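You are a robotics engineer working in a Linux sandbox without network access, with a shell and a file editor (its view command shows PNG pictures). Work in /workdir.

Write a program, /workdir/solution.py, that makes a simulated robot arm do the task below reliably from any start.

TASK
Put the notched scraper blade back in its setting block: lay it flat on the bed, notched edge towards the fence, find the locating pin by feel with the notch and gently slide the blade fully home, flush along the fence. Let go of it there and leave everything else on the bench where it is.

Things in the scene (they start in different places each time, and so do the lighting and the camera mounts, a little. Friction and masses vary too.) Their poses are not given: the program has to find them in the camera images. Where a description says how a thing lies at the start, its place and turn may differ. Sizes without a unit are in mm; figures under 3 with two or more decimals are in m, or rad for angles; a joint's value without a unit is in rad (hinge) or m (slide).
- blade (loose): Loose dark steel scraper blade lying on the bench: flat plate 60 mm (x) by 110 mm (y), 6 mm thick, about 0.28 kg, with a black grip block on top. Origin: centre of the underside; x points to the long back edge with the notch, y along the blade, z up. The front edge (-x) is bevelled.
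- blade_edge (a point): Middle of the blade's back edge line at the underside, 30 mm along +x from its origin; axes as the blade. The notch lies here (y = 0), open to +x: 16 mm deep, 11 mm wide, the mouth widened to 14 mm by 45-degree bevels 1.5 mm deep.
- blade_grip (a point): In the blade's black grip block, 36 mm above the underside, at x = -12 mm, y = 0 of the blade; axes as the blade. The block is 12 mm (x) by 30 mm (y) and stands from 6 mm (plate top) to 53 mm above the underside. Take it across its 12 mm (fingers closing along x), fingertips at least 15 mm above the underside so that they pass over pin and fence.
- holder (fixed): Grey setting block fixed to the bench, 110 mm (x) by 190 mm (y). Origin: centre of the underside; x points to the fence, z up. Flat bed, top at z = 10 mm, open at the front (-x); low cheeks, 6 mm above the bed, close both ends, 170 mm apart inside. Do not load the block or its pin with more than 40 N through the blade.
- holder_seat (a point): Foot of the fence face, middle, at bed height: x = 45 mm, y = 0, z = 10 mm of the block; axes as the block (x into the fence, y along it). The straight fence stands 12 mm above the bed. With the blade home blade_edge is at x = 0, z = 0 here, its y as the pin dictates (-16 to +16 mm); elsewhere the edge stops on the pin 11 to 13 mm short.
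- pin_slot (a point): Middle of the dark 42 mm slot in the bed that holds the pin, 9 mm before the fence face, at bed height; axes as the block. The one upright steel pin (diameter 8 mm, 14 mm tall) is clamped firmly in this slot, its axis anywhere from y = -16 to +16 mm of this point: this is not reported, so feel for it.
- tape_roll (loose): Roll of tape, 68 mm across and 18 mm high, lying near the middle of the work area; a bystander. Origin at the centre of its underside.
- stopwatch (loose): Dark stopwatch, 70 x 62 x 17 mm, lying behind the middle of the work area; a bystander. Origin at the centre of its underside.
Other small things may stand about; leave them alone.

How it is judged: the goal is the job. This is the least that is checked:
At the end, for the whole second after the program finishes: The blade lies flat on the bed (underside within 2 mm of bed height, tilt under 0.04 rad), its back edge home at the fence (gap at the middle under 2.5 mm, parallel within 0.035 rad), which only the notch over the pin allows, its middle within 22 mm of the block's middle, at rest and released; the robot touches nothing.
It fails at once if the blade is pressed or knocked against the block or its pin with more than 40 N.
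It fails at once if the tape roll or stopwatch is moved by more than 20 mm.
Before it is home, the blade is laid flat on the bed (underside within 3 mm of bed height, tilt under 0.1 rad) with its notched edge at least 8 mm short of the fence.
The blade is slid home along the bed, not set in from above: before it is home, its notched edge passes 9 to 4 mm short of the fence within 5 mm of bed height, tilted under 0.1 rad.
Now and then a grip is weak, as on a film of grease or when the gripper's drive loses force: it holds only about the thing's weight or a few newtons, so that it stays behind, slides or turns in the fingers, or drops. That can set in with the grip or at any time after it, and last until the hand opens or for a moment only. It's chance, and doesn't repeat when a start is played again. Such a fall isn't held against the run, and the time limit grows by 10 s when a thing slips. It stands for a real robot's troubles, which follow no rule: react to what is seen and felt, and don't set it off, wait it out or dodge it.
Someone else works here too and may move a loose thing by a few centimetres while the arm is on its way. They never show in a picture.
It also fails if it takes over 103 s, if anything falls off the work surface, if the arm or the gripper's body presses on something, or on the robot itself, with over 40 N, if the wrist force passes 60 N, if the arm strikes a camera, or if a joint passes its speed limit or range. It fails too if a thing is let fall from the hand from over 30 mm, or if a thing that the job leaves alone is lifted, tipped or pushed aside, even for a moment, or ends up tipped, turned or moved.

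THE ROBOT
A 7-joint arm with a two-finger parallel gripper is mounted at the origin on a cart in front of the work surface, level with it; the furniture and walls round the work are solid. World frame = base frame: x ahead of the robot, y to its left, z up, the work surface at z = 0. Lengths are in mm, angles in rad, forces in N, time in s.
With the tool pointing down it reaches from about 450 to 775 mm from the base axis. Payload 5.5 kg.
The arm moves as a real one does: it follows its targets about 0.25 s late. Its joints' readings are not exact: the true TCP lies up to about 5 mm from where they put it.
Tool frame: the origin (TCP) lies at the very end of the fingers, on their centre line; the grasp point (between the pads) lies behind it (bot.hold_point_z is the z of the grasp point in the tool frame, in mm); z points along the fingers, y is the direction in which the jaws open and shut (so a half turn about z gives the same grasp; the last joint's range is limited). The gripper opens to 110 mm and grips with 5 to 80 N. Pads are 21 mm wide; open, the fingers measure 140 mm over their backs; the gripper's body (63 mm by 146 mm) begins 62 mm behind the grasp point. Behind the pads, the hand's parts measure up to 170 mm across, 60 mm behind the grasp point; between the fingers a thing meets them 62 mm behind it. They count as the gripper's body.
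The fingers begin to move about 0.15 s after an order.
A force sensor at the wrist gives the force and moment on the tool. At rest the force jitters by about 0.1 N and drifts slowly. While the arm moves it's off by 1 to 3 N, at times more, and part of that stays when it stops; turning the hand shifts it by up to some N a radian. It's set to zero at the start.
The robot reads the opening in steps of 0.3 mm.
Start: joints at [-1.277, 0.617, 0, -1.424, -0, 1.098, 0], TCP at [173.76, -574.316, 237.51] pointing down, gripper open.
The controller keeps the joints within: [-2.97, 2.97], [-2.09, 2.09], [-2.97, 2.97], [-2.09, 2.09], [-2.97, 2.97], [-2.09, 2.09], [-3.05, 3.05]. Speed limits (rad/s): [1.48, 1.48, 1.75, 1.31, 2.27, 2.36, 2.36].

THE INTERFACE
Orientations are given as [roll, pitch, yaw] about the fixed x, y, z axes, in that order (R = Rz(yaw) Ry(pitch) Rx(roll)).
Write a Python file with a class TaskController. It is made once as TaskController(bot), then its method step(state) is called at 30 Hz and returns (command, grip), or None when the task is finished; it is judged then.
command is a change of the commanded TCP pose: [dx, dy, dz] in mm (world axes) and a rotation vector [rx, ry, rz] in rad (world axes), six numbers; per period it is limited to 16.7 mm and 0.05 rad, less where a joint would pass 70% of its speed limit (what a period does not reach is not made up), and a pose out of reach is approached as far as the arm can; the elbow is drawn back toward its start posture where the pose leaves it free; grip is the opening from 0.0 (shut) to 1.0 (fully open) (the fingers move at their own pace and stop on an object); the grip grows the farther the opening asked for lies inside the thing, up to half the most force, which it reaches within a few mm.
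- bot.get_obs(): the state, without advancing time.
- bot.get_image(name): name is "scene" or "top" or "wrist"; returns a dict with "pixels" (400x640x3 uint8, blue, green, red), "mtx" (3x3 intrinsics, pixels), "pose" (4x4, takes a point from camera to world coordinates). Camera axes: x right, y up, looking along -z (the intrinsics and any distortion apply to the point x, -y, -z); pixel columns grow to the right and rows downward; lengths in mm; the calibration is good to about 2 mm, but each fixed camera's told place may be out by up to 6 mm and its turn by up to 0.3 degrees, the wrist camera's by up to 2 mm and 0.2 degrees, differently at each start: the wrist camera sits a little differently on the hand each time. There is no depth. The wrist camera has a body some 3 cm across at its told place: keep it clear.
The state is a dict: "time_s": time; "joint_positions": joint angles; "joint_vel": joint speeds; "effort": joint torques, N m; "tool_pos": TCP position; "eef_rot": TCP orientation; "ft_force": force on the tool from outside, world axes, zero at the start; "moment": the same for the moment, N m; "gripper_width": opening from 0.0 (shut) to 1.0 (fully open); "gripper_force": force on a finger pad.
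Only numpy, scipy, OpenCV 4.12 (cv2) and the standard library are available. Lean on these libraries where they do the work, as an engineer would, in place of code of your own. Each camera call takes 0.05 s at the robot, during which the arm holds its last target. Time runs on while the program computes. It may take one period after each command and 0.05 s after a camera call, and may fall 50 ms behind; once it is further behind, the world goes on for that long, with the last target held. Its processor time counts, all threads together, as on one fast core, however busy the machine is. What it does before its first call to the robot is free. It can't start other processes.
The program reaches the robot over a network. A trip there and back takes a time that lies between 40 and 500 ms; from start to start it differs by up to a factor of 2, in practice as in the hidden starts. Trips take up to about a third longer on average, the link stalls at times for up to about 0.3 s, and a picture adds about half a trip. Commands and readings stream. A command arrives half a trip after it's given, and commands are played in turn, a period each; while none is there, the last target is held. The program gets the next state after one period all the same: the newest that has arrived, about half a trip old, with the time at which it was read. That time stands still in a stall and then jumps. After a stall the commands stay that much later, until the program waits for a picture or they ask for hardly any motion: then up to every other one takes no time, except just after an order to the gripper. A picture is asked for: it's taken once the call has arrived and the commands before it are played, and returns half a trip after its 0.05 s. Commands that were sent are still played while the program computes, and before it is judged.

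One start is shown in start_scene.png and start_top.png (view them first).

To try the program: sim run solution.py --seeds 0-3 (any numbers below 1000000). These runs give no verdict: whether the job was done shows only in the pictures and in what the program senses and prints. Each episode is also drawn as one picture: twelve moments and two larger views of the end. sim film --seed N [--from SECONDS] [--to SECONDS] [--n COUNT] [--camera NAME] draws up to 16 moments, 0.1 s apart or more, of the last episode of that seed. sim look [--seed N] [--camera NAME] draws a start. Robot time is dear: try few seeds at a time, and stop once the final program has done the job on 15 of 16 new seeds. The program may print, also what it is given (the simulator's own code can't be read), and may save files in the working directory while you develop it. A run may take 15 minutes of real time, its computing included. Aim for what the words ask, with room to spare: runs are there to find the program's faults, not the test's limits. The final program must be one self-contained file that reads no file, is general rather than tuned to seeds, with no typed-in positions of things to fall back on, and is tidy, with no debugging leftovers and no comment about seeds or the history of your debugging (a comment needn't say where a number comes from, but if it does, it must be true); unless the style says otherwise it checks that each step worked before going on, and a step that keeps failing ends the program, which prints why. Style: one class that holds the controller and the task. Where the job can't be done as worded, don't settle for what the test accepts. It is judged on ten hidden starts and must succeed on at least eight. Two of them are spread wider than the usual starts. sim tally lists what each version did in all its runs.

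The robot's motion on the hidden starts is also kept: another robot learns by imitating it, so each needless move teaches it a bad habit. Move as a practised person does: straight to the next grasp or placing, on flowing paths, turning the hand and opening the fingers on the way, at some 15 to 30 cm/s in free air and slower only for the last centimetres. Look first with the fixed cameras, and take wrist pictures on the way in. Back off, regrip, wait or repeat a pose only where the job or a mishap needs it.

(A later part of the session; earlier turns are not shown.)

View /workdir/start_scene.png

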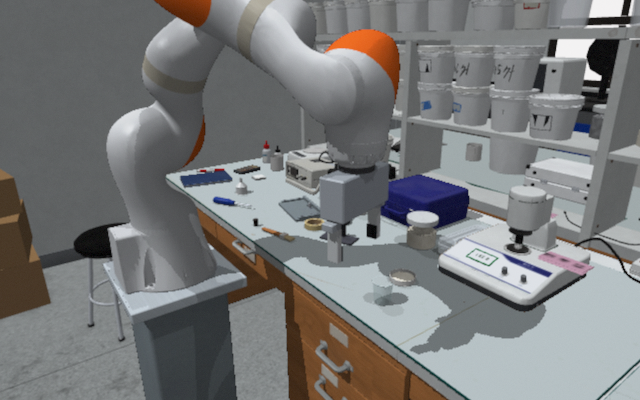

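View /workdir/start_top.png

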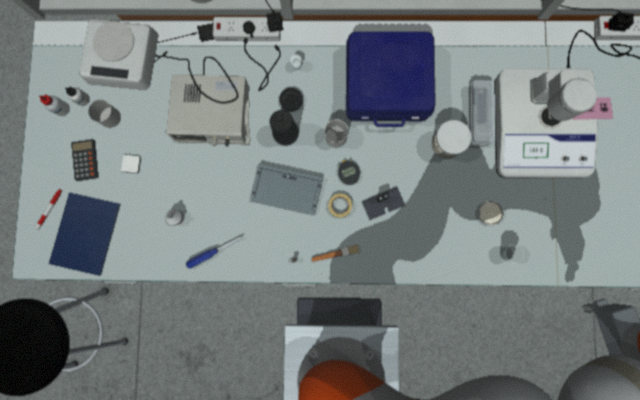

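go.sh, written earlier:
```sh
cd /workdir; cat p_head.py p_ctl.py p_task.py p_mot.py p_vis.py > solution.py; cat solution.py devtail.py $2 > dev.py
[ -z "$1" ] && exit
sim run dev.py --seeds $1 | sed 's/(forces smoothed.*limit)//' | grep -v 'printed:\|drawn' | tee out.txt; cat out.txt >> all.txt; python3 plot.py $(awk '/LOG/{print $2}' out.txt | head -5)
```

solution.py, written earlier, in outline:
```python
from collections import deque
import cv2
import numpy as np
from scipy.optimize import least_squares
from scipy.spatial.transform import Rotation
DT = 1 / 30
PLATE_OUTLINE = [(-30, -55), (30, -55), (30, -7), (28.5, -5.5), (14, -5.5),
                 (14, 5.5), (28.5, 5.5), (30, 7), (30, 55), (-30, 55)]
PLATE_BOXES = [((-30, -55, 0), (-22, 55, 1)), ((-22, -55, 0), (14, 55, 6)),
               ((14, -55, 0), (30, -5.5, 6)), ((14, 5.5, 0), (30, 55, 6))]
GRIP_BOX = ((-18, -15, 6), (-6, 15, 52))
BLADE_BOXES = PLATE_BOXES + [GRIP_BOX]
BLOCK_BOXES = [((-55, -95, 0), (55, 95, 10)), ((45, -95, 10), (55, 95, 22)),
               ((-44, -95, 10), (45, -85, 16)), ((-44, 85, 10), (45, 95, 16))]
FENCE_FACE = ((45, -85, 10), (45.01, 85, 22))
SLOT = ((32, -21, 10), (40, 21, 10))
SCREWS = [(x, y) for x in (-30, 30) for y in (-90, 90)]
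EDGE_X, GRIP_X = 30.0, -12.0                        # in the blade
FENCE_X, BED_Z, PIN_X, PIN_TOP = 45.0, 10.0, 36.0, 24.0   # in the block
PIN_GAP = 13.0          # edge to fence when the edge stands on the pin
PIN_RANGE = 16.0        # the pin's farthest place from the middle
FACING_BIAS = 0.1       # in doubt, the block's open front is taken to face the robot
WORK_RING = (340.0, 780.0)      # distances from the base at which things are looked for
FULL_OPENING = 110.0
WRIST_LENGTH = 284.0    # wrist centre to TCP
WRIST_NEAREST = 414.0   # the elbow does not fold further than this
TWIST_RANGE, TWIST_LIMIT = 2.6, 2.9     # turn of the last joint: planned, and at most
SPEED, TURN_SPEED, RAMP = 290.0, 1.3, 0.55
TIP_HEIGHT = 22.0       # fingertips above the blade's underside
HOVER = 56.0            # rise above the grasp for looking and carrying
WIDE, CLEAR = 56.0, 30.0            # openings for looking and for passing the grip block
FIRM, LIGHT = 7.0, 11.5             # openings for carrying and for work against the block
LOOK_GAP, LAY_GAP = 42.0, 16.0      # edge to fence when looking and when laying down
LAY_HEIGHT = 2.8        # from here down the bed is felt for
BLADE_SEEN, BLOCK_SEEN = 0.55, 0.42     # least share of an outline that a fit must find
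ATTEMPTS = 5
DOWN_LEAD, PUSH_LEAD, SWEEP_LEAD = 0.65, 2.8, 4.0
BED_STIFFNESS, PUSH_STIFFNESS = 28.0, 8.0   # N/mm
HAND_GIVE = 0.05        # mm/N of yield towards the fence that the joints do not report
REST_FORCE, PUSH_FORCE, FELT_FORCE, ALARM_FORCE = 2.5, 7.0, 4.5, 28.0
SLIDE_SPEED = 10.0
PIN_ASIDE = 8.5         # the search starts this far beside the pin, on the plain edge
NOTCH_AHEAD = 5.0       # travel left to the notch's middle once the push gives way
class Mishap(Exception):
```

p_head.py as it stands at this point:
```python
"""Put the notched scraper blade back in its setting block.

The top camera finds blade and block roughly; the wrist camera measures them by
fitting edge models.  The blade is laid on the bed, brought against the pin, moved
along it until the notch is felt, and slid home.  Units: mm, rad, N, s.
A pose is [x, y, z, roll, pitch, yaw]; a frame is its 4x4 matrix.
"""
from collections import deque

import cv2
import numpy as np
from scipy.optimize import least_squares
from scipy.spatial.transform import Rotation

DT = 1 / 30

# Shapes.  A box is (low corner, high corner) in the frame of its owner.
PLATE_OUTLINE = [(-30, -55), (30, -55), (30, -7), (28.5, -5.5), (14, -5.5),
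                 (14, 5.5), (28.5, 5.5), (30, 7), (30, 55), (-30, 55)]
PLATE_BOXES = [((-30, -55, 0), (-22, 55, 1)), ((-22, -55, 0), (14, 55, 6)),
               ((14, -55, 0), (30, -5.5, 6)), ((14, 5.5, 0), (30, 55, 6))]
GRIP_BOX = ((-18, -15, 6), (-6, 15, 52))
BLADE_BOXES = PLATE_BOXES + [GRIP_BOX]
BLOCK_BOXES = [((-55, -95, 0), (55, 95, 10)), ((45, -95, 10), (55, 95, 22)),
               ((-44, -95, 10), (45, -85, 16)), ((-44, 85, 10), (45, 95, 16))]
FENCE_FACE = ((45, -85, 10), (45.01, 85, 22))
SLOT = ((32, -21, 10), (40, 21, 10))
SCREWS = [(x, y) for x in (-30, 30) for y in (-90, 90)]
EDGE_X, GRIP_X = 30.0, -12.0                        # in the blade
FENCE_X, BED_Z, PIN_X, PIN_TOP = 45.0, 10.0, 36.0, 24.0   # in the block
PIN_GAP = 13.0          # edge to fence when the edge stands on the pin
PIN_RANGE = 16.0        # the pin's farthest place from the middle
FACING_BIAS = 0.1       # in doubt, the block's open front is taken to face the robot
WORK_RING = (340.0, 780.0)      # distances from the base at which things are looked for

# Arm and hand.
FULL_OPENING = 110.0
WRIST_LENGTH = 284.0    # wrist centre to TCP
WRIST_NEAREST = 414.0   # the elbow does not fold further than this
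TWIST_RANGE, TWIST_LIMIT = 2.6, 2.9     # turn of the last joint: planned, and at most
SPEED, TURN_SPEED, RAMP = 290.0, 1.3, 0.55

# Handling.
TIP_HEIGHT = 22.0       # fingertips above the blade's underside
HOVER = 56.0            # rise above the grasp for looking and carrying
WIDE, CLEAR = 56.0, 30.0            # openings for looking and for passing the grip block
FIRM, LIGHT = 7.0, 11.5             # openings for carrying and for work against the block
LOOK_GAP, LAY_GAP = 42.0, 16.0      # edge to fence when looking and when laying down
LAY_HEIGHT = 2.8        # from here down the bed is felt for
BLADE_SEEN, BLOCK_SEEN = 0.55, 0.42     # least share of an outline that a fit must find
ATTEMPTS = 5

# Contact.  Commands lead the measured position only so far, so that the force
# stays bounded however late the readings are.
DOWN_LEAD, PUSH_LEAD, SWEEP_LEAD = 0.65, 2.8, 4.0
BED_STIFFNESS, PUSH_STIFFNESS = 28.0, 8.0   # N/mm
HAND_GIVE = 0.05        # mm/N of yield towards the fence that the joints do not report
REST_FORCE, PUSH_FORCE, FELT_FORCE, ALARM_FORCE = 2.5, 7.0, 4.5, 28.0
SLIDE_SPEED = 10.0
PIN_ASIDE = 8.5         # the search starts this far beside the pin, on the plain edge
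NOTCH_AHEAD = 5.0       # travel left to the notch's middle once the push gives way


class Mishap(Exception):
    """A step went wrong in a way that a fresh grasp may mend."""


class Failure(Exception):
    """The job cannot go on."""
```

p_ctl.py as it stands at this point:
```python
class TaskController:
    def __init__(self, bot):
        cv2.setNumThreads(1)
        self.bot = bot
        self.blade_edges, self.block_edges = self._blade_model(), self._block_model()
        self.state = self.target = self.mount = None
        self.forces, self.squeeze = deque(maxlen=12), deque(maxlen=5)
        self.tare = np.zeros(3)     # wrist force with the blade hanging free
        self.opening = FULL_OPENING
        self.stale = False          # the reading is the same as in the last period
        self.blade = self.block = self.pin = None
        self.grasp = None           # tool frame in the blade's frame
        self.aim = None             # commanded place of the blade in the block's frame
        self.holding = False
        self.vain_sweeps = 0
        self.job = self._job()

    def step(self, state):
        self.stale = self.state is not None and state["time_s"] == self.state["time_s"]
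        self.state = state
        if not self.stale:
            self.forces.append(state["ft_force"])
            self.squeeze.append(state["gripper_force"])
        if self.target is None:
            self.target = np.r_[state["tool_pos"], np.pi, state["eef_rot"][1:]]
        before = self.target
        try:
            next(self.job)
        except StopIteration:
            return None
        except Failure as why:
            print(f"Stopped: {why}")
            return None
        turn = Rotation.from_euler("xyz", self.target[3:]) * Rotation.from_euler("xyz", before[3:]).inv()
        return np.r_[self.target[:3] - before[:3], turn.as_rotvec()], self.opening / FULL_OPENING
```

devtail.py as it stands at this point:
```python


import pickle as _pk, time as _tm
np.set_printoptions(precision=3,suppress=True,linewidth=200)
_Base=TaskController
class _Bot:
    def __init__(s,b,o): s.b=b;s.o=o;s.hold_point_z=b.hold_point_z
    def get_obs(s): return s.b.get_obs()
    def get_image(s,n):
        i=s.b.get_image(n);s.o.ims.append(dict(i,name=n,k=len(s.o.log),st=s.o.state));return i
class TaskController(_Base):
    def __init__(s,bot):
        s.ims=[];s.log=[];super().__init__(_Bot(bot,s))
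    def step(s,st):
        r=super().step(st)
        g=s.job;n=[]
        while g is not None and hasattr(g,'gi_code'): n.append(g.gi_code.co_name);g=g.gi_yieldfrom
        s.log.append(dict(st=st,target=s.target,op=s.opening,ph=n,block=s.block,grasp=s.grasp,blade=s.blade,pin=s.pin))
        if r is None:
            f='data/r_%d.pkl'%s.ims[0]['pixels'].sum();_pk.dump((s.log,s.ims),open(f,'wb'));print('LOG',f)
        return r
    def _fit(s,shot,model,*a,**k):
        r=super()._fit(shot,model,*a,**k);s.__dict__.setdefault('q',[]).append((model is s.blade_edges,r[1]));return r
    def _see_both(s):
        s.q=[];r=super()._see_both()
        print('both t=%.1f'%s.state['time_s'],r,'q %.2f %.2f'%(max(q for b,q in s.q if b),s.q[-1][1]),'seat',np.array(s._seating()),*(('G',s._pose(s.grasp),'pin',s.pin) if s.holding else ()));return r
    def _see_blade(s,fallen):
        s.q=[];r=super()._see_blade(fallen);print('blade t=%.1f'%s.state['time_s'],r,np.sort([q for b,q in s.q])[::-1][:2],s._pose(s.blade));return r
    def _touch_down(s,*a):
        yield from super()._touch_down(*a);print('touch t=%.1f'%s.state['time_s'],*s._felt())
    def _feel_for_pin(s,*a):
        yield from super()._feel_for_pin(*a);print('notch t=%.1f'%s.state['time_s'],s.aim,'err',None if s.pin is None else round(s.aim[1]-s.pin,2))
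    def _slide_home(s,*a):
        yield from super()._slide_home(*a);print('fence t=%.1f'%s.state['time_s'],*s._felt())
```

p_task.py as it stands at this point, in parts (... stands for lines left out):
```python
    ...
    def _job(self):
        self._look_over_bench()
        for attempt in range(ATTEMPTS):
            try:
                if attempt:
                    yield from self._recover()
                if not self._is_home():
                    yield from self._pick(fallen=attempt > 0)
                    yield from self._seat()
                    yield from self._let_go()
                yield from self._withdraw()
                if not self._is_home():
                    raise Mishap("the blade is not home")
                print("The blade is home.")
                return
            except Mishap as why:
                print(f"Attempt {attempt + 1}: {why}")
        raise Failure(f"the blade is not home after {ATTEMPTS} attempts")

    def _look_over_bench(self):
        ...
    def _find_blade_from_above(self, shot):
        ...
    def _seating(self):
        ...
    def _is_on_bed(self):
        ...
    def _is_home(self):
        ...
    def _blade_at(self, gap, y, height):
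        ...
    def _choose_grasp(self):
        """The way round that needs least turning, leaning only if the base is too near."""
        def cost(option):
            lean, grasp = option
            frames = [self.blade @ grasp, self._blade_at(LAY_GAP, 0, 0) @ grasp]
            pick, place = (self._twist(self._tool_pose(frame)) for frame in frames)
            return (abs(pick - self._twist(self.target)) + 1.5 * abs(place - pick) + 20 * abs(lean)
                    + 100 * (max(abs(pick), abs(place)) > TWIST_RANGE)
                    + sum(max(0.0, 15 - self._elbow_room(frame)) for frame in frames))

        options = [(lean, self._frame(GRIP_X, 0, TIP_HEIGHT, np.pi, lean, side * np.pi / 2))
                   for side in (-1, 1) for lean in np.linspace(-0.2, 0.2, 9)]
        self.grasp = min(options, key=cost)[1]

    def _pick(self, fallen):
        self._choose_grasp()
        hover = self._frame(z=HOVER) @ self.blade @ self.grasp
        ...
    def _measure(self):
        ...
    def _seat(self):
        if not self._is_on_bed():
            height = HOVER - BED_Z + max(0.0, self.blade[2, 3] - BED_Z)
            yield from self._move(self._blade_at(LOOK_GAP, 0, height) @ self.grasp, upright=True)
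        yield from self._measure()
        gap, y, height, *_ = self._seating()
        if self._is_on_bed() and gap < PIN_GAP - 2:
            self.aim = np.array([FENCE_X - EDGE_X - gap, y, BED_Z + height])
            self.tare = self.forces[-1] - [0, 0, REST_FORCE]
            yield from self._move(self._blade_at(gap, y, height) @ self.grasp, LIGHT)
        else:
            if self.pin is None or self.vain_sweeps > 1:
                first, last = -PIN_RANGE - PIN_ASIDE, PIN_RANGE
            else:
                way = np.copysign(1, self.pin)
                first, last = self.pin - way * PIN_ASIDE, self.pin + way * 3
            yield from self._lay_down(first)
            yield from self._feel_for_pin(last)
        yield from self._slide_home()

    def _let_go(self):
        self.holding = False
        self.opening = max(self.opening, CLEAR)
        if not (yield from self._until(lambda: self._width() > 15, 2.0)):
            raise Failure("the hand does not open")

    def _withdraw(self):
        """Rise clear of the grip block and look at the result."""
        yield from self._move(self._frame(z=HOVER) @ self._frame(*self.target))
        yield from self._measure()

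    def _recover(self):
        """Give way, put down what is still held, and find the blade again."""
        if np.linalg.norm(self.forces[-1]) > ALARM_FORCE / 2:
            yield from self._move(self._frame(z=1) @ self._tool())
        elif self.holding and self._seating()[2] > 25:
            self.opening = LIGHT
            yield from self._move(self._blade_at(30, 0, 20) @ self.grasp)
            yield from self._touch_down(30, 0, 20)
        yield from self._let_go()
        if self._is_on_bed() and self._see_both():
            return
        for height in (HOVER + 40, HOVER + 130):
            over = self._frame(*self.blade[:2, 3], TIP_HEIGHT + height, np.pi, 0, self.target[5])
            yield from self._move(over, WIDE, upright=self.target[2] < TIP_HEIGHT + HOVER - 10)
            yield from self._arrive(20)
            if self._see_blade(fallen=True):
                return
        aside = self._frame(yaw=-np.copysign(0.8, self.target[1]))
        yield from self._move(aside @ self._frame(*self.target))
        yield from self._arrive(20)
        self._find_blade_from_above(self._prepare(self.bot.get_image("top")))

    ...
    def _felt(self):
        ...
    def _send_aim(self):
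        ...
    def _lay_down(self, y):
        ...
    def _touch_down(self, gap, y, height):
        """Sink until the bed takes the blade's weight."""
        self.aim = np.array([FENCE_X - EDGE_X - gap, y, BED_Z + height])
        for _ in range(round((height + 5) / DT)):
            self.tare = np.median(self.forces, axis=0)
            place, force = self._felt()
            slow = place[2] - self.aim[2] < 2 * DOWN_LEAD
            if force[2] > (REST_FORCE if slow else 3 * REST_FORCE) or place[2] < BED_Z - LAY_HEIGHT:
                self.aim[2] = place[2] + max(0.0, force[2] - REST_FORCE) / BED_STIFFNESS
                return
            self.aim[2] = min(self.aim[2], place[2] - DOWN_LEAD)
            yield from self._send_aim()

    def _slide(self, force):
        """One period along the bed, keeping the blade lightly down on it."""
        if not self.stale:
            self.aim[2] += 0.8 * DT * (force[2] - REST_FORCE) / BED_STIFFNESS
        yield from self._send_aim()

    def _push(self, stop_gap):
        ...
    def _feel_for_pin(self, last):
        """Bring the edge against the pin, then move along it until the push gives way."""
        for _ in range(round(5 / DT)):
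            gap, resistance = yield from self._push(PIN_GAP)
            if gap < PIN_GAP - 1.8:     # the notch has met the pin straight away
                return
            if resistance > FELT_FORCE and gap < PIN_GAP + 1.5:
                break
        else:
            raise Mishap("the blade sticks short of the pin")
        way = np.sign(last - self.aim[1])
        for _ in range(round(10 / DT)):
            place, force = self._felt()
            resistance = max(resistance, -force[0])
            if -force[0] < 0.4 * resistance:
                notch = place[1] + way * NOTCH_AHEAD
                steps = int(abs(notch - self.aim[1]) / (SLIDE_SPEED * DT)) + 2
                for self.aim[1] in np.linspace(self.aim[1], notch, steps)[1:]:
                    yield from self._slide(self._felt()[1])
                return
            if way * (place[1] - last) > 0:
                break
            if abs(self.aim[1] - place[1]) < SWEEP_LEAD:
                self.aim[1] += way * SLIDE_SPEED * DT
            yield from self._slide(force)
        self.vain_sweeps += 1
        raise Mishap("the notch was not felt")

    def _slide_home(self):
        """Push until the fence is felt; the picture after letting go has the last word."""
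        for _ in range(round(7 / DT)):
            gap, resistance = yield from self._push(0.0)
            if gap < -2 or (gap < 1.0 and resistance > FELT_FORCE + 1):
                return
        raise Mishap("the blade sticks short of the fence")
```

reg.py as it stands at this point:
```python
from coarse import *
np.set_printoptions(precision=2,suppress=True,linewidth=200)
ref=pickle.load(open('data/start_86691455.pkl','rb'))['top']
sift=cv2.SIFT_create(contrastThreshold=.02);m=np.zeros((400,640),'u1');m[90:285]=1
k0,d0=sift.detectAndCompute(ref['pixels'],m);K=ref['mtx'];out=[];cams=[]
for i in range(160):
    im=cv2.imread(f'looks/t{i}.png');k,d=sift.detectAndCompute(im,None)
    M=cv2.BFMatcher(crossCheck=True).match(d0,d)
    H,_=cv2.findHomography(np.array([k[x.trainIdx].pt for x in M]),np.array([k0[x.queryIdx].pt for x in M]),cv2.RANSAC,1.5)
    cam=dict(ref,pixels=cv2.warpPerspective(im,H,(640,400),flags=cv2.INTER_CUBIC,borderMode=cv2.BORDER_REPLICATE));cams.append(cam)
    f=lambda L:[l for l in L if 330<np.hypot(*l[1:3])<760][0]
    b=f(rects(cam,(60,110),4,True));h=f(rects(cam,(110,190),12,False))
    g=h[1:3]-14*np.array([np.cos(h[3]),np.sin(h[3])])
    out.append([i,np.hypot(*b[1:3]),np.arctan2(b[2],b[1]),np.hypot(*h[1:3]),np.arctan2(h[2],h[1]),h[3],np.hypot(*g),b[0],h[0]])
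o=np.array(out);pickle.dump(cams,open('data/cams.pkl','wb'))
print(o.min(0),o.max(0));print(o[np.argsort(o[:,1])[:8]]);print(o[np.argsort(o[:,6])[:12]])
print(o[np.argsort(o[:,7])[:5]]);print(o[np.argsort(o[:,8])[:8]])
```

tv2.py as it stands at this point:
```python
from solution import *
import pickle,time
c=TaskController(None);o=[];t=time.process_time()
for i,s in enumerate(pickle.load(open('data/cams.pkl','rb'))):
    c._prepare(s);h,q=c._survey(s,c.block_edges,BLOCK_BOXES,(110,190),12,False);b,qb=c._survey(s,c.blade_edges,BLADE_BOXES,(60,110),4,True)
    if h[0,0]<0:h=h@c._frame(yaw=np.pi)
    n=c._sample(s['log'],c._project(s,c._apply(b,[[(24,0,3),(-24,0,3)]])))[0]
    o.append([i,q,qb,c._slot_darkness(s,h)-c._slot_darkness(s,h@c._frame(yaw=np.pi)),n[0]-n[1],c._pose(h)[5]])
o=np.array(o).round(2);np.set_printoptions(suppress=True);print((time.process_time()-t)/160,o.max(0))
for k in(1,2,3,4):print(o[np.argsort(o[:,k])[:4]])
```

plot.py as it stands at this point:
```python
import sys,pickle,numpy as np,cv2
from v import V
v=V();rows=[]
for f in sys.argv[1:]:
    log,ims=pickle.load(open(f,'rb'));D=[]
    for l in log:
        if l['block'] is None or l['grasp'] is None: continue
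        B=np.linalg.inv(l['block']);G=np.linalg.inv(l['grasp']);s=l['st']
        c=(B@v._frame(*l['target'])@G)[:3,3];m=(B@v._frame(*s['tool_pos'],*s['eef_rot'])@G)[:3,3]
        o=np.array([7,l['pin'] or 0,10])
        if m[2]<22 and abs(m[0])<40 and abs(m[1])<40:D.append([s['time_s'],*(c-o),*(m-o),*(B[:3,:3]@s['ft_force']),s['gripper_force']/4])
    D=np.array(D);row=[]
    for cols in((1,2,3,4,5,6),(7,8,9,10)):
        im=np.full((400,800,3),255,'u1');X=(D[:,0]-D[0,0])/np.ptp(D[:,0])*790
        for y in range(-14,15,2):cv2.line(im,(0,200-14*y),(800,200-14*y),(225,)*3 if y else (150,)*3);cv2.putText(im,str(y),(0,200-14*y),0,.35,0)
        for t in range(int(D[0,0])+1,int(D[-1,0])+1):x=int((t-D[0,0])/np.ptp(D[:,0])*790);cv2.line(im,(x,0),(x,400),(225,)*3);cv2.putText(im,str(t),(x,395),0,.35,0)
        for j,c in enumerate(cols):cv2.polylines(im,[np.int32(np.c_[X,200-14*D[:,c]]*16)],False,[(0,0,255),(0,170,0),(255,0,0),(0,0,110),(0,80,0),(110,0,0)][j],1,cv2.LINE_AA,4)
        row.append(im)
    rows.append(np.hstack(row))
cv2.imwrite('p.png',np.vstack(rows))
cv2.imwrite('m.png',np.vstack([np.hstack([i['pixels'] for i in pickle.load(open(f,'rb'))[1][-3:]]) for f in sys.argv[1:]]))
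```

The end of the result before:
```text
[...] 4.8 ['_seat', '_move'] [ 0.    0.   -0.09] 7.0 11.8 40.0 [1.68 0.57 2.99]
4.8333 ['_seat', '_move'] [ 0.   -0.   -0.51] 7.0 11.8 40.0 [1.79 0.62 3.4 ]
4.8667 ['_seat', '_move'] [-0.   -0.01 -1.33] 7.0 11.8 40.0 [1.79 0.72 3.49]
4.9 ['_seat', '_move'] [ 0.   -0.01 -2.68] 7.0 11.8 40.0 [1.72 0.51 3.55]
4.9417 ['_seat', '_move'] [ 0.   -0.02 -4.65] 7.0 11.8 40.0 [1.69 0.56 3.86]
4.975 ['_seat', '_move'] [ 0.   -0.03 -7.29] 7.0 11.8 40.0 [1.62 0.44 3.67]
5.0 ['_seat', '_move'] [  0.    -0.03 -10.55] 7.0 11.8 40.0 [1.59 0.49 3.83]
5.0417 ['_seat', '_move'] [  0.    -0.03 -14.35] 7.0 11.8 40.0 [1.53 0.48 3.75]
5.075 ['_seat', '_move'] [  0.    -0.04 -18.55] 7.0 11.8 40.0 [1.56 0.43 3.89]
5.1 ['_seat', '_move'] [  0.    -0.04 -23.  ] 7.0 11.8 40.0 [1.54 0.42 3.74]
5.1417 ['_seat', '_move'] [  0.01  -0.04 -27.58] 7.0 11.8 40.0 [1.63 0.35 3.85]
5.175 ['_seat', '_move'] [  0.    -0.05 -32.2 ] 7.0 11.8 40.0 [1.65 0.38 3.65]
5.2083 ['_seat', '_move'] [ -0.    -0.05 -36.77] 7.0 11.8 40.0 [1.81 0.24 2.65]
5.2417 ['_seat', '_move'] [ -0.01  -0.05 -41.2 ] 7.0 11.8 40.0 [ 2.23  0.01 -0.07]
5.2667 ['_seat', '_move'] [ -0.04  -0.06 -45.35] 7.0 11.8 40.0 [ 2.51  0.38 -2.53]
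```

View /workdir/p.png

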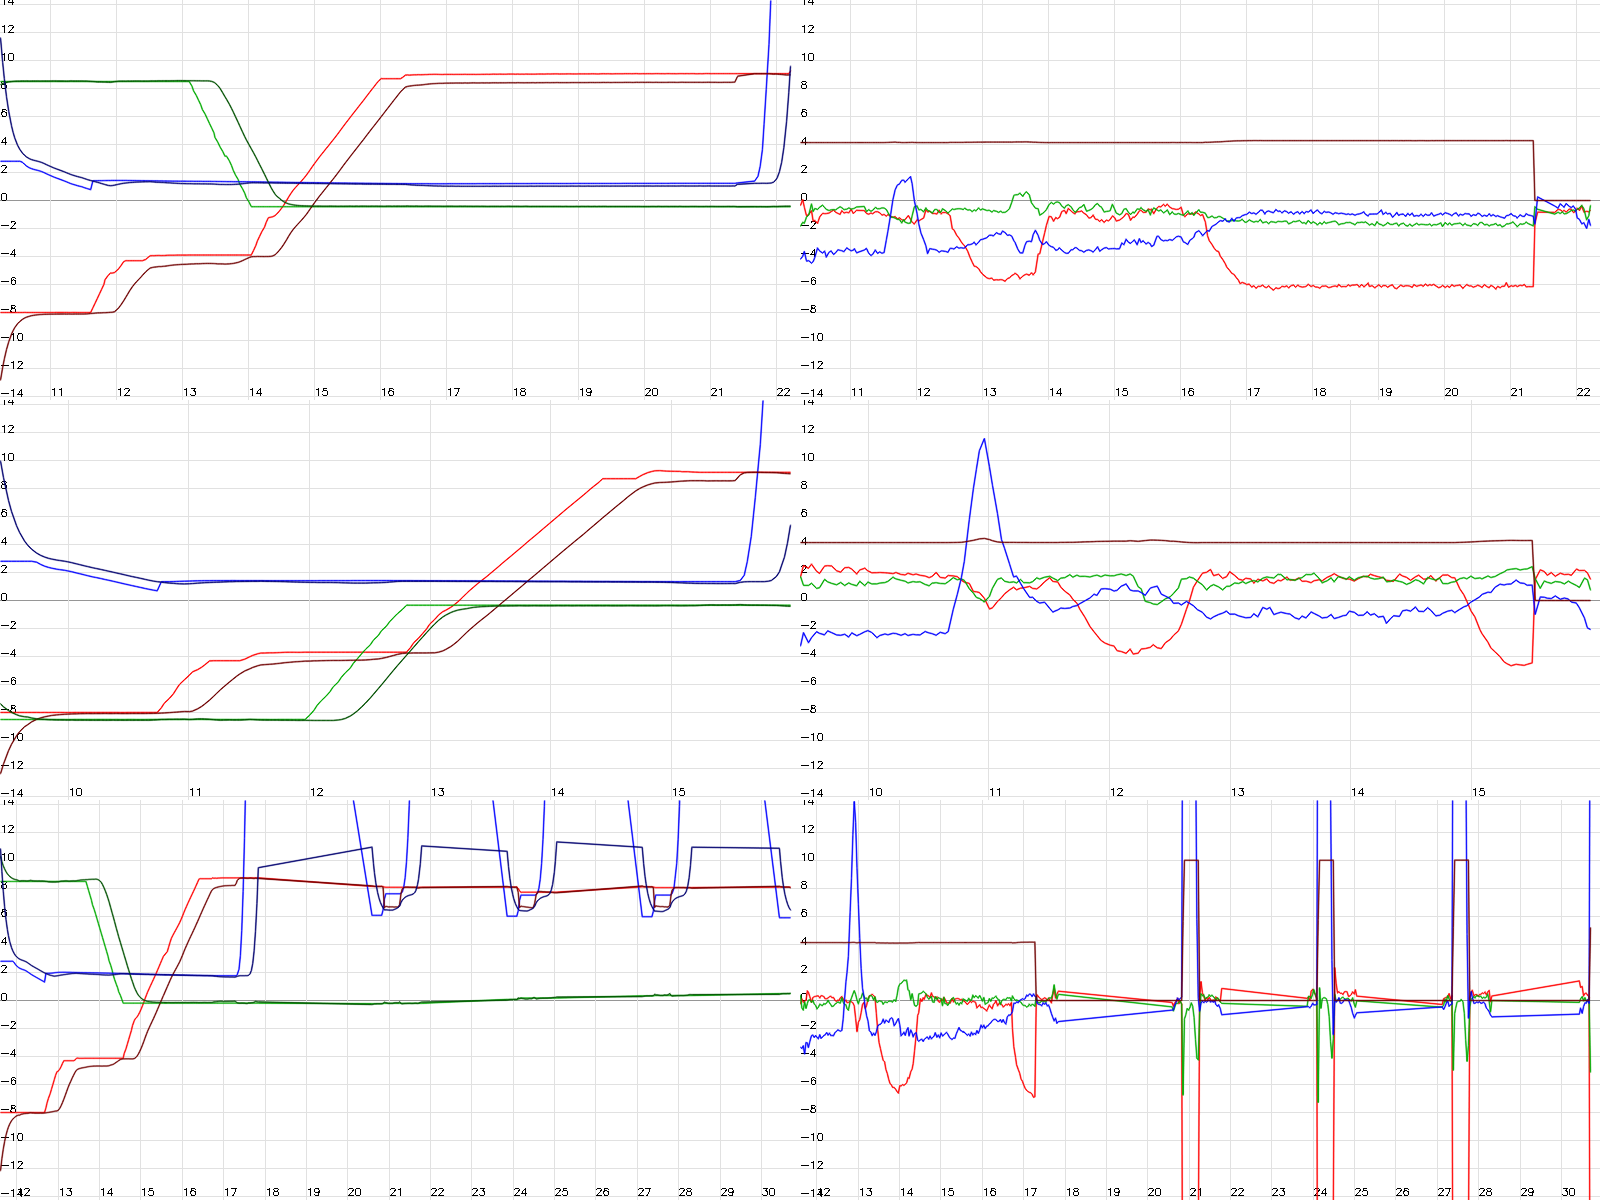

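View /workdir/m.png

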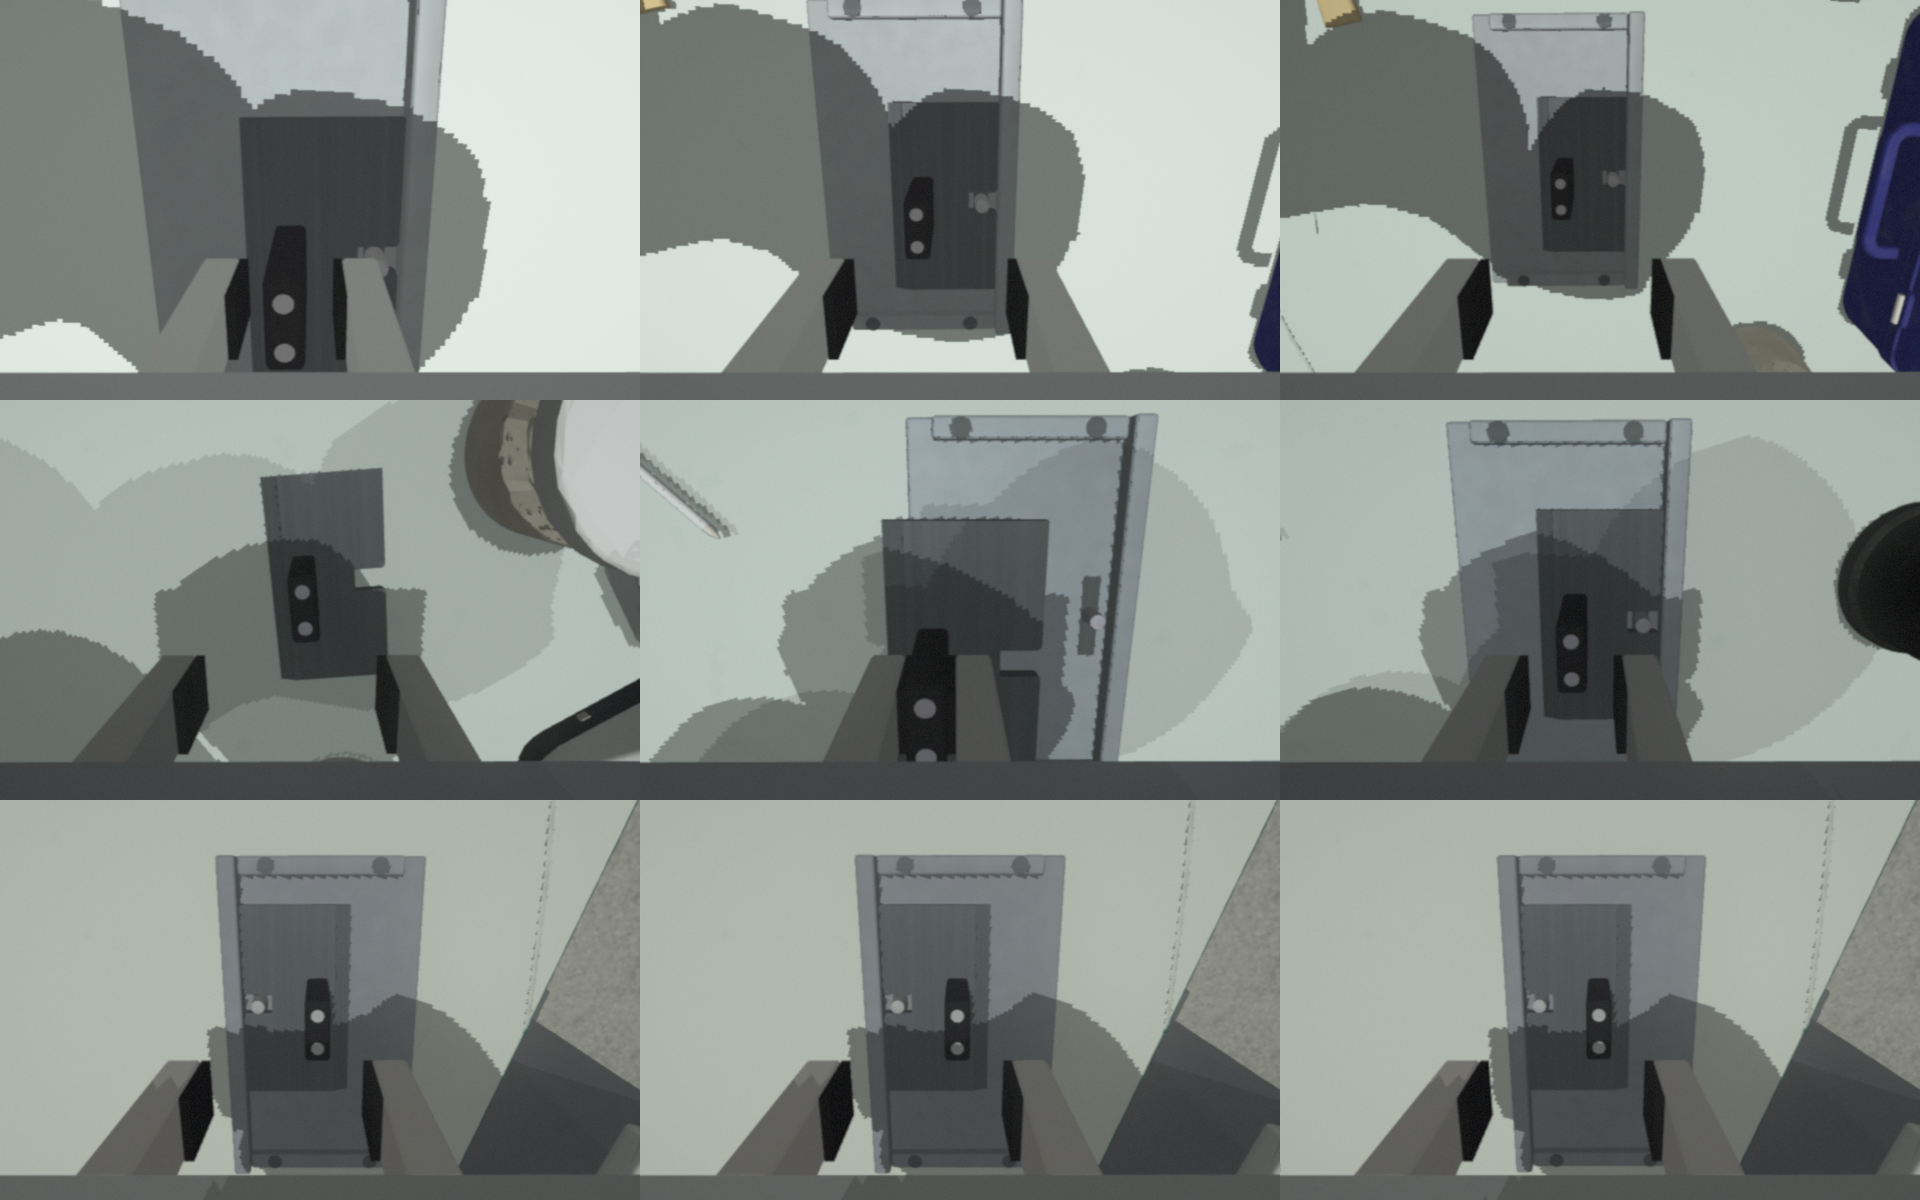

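```bash
cd /workdir; cat > ed.py <<'E'
def rep(f,*pairs):
    s=open(f).read()
    for a,b in zip(pairs[::2],pairs[1::2]):
        if isinstance(a,tuple):
            i=s.index(a[0]);j=s.index(a[1],i) if a[1] else len(s);s=s[:i]+b+s[j:]
        else:
            assert s.count(a)==1,a;s=s.replace(a,b)
    open(f,'w').write(s)
E
python3 - <<'E'
from ed import rep
rep('p_head.py','LAY_HEIGHT = 2.8 ','LAY_HEIGHT = 3.4 ','28.0, 8.0 ','28.0, 7.0 ','2.5, 7.0, 4.5, 28.0','2.5, 8.0, 4.2, 28.0',
 'ATTEMPTS = 5','WELL_SEEN = 0.75        # a fit this good needs no further guesses\nATTEMPTS = 5')
rep('p_ctl.py','        self.aim = None','        self.jaw_shift = None       # where the wrist camera sees the middle of the jaws\n        self.aim = None')
rep('p_vis.py',('    def _see_blade',None),'''    def _see_block(self, shot, hand):
        block, seen = self._fit(shot, self.block_edges, BLOCK_BOXES, self.block,
                                [20, 20, 6, 0, 0, 0.04], [20, 20, 5, 0, 0, 0.1],
                                [hand, (self.blade, BLADE_BOXES)])
        if seen >= BLOCK_SEEN:
            self.block = block
        return seen >= BLOCK_SEEN

    def _see_blade_on_bed(self, shot, hand):
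        """Fit the blade flat on the bed, without the back edge, which merges with the fence."""
        x, y, *_, yaw = self._pose(np.linalg.inv(self.block) @ self.blade)
        if max(abs(x), abs(y)) > 35 or not self._see_block(shot, hand):
            return False
        blade, seen = self._fit(shot, self.blade_edges[self.blade_edges[:, 0] < EDGE_X], BLADE_BOXES,
                                self.block @ self._frame(x, y, BED_Z, yaw=yaw),
                                [10, 16, 0, 0, 0, 0.08], [10, 16, 0.3, 0, 0, 0.1], [hand])
        if seen >= BLADE_SEEN + 0.1:
            self.blade = blade
        return seen >= BLADE_SEEN + 0.1

    def _see_blade(self, handled):
        """Look for the loose blade under the hand; once handled, it may lie askew on something."""
        shot, hand = self._wrist_shot()
        if self._see_blade_on_bed(shot, hand):
            return True
        level = 8.0 if handled else 0.0
        guesses = self._rectangles(shot, (60, 110), level + 3, True, hand[0][:2, 3], 190, 2.0, 3)
        search, slack = (([10, 10, 12, 0, 0, 0.1], [15, 15, 15, 0.1, 0.1, 0.2]) if handled
                         else ([5, 5, 0, 0, 0, 0.05], [9, 9, 5, 0, 0, 0.1]))

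        def fit(roll, pitch):
            prop = self._frame(z=max(level, 55 * abs(roll) + 30 * abs(pitch)), roll=roll, pitch=pitch)
            return self._best_fit(shot, self.blade_edges, BLADE_BOXES,
                                  [guess @ prop for guess in guesses], search, slack, [hand])

        fits = [fit(0, 0)]
        if handled and fits[0][1] < WELL_SEEN:
            fits += [fit(roll, pitch) for roll in (-0.2, 0, 0.2) for pitch in (-0.3, 0, 0.3) if roll or pitch]
        blade, seen = max(fits, key=lambda found: found[1])
        if seen >= BLADE_SEEN:
            self.blade = blade
            self._see_blade_on_bed(shot, hand)
        return seen >= BLADE_SEEN

    def _see_held(self):
        """Measure the blade in the hand, the block and the pin in one wrist picture."""
        shot, hand = self._wrist_shot()

        def fit(slid, turned):
            guess = hand[0] @ np.linalg.inv(self.grasp) @ self._frame(0, 40 * turned, -slid, turned)
            return self._fit(shot, self.blade_edges, BLADE_BOXES, guess,
                             [5, 12, 6, 0, 0, 0], [5, 9, 5, 0.05, 0.003, 0.03], [hand])

        fits = [fit(0, 0)]
        if fits[0][1] < WELL_SEEN:
            fits += [fit(slid, turned) for slid in (4, 14, 24) for turned in (-0.3, -0.15, 0, 0.15, 0.3)]
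        blade, seen = max(fits, key=lambda found: found[1])
        if seen < BLADE_SEEN:
            return False
        self.blade, self.grasp = blade, np.linalg.inv(blade) @ hand[0]
        if not self._see_block(shot, hand):
            return False
        self.jaw_shift = self._apply(np.linalg.inv(self.grasp), [GRIP_X, 0, TIP_HEIGHT])[1]
        self.pin = self._see_pin(shot)
        return True
''')
rep('p_task.py',
'''                    yield from self._pick(fallen=attempt > 0)
                    yield from self._seat()
                    yield from self._let_go()
                yield from self._withdraw()
''','''                    in_place = self._is_on_bed() and self.jaw_shift is not None
                    yield from self._pick(LIGHT if in_place else FIRM, handled=attempt > 0)
                    if not in_place:
                        yield from self._carry()
                    yield from self._seat()
                    yield from self._let_go()
                    yield from self._find_blade_again()
''',
'''        options = [(lean, self._frame(GRIP_X, 0, TIP_HEIGHT, np.pi, lean, side * np.pi / 2))
''','''        centring = self._frame(y=-(self.jaw_shift or 0.0))
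        options = [(lean, self._frame(GRIP_X, 0, TIP_HEIGHT, np.pi, lean, side * np.pi / 2) @ centring)
''',
('    def _pick','        gap, y, height, *_ = self._seating()'),'''    def _pick(self, grip, handled):
        self._choose_grasp()
        hover = self._frame(z=HOVER) @ self.blade @ self.grasp
        away = self._tool_pose(hover) - self.target
        if np.linalg.norm(away[:2]) > 45 or np.linalg.norm(away[3:]) > 0.6:
            yield from self._move(hover, WIDE, upright=away[2] > 20)
            yield from self._arrive(30)
            if not self._see_blade(handled):
                raise Mishap("the blade is not where it was")
        yield from self._move(self._frame(z=-0.8) @ self.blade @ self.grasp, CLEAR, upright=True)
        yield from self._arrive(3.5)
        # Stop short: the tail of the descent would press the gripped blade down.
        self.target = self.target + [0, 0, 0.8, 0, 0, 0]
        self.opening = grip
        yield from self._until(lambda: self._width() < 13 and self.squeeze[-1] > 12, 1.2)
        if not 10 < self._width() < 14:
            raise Mishap("the fingers missed the grip block")
        self.squeeze.extend([self.squeeze[-1]] * self.squeeze.maxlen)
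        self.holding = True

    def _carry(self):
        """Take the blade to above the bed and see how it and the block lie."""
        height = HOVER - BED_Z + max(0.0, self.blade[2, 3] - BED_Z)
        yield from self._move(self._blade_at(LOOK_GAP, 0, height) @ self.grasp, upright=True)
        for within in (15, 1.5):
            yield from self._arrive(within)
            if self._see_held():
                return
        raise Mishap("blade and block are not both seen")

    def _seat(self):
''',
'''            self.tare = self.forces[-1] - [0, 0, REST_FORCE]
            yield from self._move(self._blade_at(gap, y, height) @ self.grasp, LIGHT)
''','''            self.tare = self.forces[0] - [0, 0, REST_FORCE]    # read before the fingers closed
''',
('    def _withdraw','    def _recover'),'',
('        if self._is_on_bed() and self._see_both():','        aside ='),'''        yield from self._find_blade_again()

    def _find_blade_again(self):
        """Rise over where the blade last was and look; failing that, ask the top camera."""
        for height in (HOVER + 10, HOVER + 130):
            x, y, _ = self._apply(self.blade, [GRIP_X, 0, TIP_HEIGHT])
            over = self._frame(x, y, TIP_HEIGHT + height, *self.target[3:])
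            yield from self._move(over, WIDE, upright=True)
            yield from self._arrive(15)
            if self._see_blade(handled=True):
                return
''',
'self.aim[2] = place[2] + max(0.0, force[2] - REST_FORCE) / BED_STIFFNESS','self.aim[2] = place[2] + (force[2] - 2 * REST_FORCE) / BED_STIFFNESS',
'0.8 * DT * (force[2]','1.2 * DT * (force[2]','resistance > FELT_FORCE + 1','resistance > FELT_FORCE')
rep('devtail.py',('    def _see_both','    def _touch_down'),'''    def _see_held(s):
        s.q=[];r=super()._see_held()
        print('held t=%.1f'%s.state['time_s'],r,'q %.2f %.2f'%(max(q for b,q in s.q if b),s.q[-1][1]),'G',s._pose(s.grasp),'pin',s.pin);return r
    def _see_blade(s,handled):
        s.q=[];r=super()._see_blade(handled);print('blade t=%.1f'%s.state['time_s'],r,np.sort([q for b,q in s.q if b])[::-1][:2],np.array([q for b,q in s.q if not b]),*(('seat',np.array(s._seating())) if s._is_on_bed() else (s._pose(s.blade),)));return r
''')
E
sed -i 's/D=np.array(D);row=\[\]/D=np.array(D);row=[]\n    if len(D)<2: continue/' plot.py
bash go.sh; cat > cl.py <<'E'
from solution import *
import pickle
c=TaskController(None);d=pickle.load(open('data/start_86691455.pkl','rb'))
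tri=lambda a,b:least_squares(lambda p:np.r_[c._project(d['top'],p)-a,c._project(d['scene'],p)-b],[600,0,50])
r=tri((445,131),(424,210));print(r.x,r.fun);jar=r.x
r=tri((324,132),(424,210))
obs=[(*jar[:2],45),(675,170,35)];o=[]
for i,s in enumerate(pickle.load(open('data/cams.pkl','rb'))):
    c._prepare(s);h,q=c._survey(s,c.block_edges,BLOCK_BOXES,(110,190),12,False);b,qb=c._survey(s,c.blade_edges,BLADE_BOXES,(60,110),4,True)
    if h[0,0]<0:h=h@c._frame(yaw=np.pi)
    o.append([i]+[np.linalg.norm(np.maximum(abs(c._apply(np.linalg.inv(f),[x,y,0])[:2])-[73,32],0))-r for f in(b@c._frame(-12),h@c._frame(3)) for x,y,r in obs])
o=np.array(o).round();np.set_printoptions(suppress=True);print(o[np.argsort(o[:,1:].min(1))[:10]])
E
OMP_NUM_THREADS=1 python3 cl.py; bash go.sh 0-3
```

View /workdir/p.png

```text
[ 666.16474684 -293.64295142   97.18726023] [ 1.30426231 -1.62031823 -2.23507311  0.67432692]
[[127. -17. 371. 497.  75.]
 [ 43.  -8. 280. 437.  67.]
 [ 84.  53. 282. 413.  -5.]
 [ 76.  -3. 333. 402. 100.]
 [107.   3. 279. 522.  78.]
 [133.   5. 365. 494.  56.]
 [155.  87. 213. 440.   6.]
 [ 30.   8. 370. 352. 105.]
 [  6. 123. 422. 417.   9.]
 [ 99. 377.  10. 122. 267.]]
seed 0: ran (18.36 s, 0.27 s of it while the program computed)
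  peaks : {'wrist_N': 8.05, 'joint_speed': 0.48}
    blade t=3.3 True [0.898 0.672] [] [ 421.109 -131.839   -0.859    0.      -0.       1.221]
    held t=7.9 True q 0.92 0.73 G [-11.394   0.154  21.664   3.141   0.002   1.572] pin 13.75
    touch t=11.2 [-1.055  5.245 10.784] [-0.527  0.354  2.901]
    notch t=13.2 [ 3.037 13.934 10.688] err 0.18
    fence t=15.4 [14.84  13.887 10.431] [-5.214  0.374  2.686]
    blade t=16.8 True [] [0.644 0.873] seat [-0.091 13.703  0.04   0.     0.001]
    The blade is home.
    LOG data/r_86468160.pkl
seed 1: ran (20.11 s, 0.25 s of it while the program computed)
  peaks : {'wrist_N': 10.36, 'joint_speed': 0.32}
    blade t=5.3 True [0.886 0.642] [] [491.487 339.648  -1.663   0.     -0.      2.967]
    held t=10.5 True q 0.78 0.78 G [-13.435   0.08   21.084   3.142  -0.097   1.576] pin -15.75
    touch t=13.2 [-1.015 -7.244 11.898] [ 0.018 -0.503  3.37 ]
    notch t=15.0 [  3.129 -15.822  11.802] err -0.07
    fence t=17.2 [ 15.126 -15.709  11.621] [-4.838 -0.029  2.684]
    blade t=18.5 True [] [0.684 0.811] seat [  0.222 -14.948   0.054   0.      0.001]
    The blade is home.
    LOG data/r_95732344.pkl
seed 2: ran (20.94 s, 0.23 s of it while the program computed)
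  peaks : {'wrist_N': 8.43, 'joint_speed': 0.49}; upsets: ['blade was moved 19 mm at 3.1 s']
    blade t=3.6 True [0.801 0.504] [] [515.3   -99.479  -1.81    0.     -0.      1.366]
    held t=8.5 True q 0.88 0.82 G [-11.679   0.275  22.325   3.141   0.006   1.573] pin 5.0
    touch t=12.7 [-1.047 -3.526 10.299] [-0.172  0.154  2.998]
    notch t=15.1 [ 3.307  5.401 10.197] err 0.4
    fence t=17.8 [15.071  5.331  9.982] [-5.327  0.688  2.742]
    blade t=19.2 True [] [0.832 0.862] seat [-0.125  4.845  0.047  0.     0.002]
    The blade is home.
    LOG data/r_91781680.pkl
seed 3: ran (23.04 s, 0.22 s of it while the program computed)
  peaks : {'wrist_N': 6.99, 'joint_speed': 0.37}; upsets: ['blade was moved 25 mm at 3.7 s']
    blade t=4.6 True [0.856 0.489] [] [551.591 225.256  -1.037   0.      0.     -0.614]
    Attempt 1: the blade slipped out of the fingers
    blade t=8.4 True [0.966 0.635] [] [550.738 225.297  -1.234  -0.02    0.014  -0.613]
    held t=12.9 True q 0.95 0.73 G [-11.822   0.098  21.548  -3.141  -0.021  -1.573] pin -12.0
    touch t=15.9 [-1.075 -3.496 11.265] [-0.025 -0.488  2.762]
    notch t=17.9 [  3.431 -12.617  11.192] err -0.62
    fence t=20.2 [ 15.463 -12.58   10.937] [-5.066 -0.224  3.47 ]
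    blade t=21.5 True [] [0.74  0.822] seat [  0.185 -12.235   0.099   0.      0.002]
    The blade is home.
    LOG data/r_97158237.pkl
4 run
```

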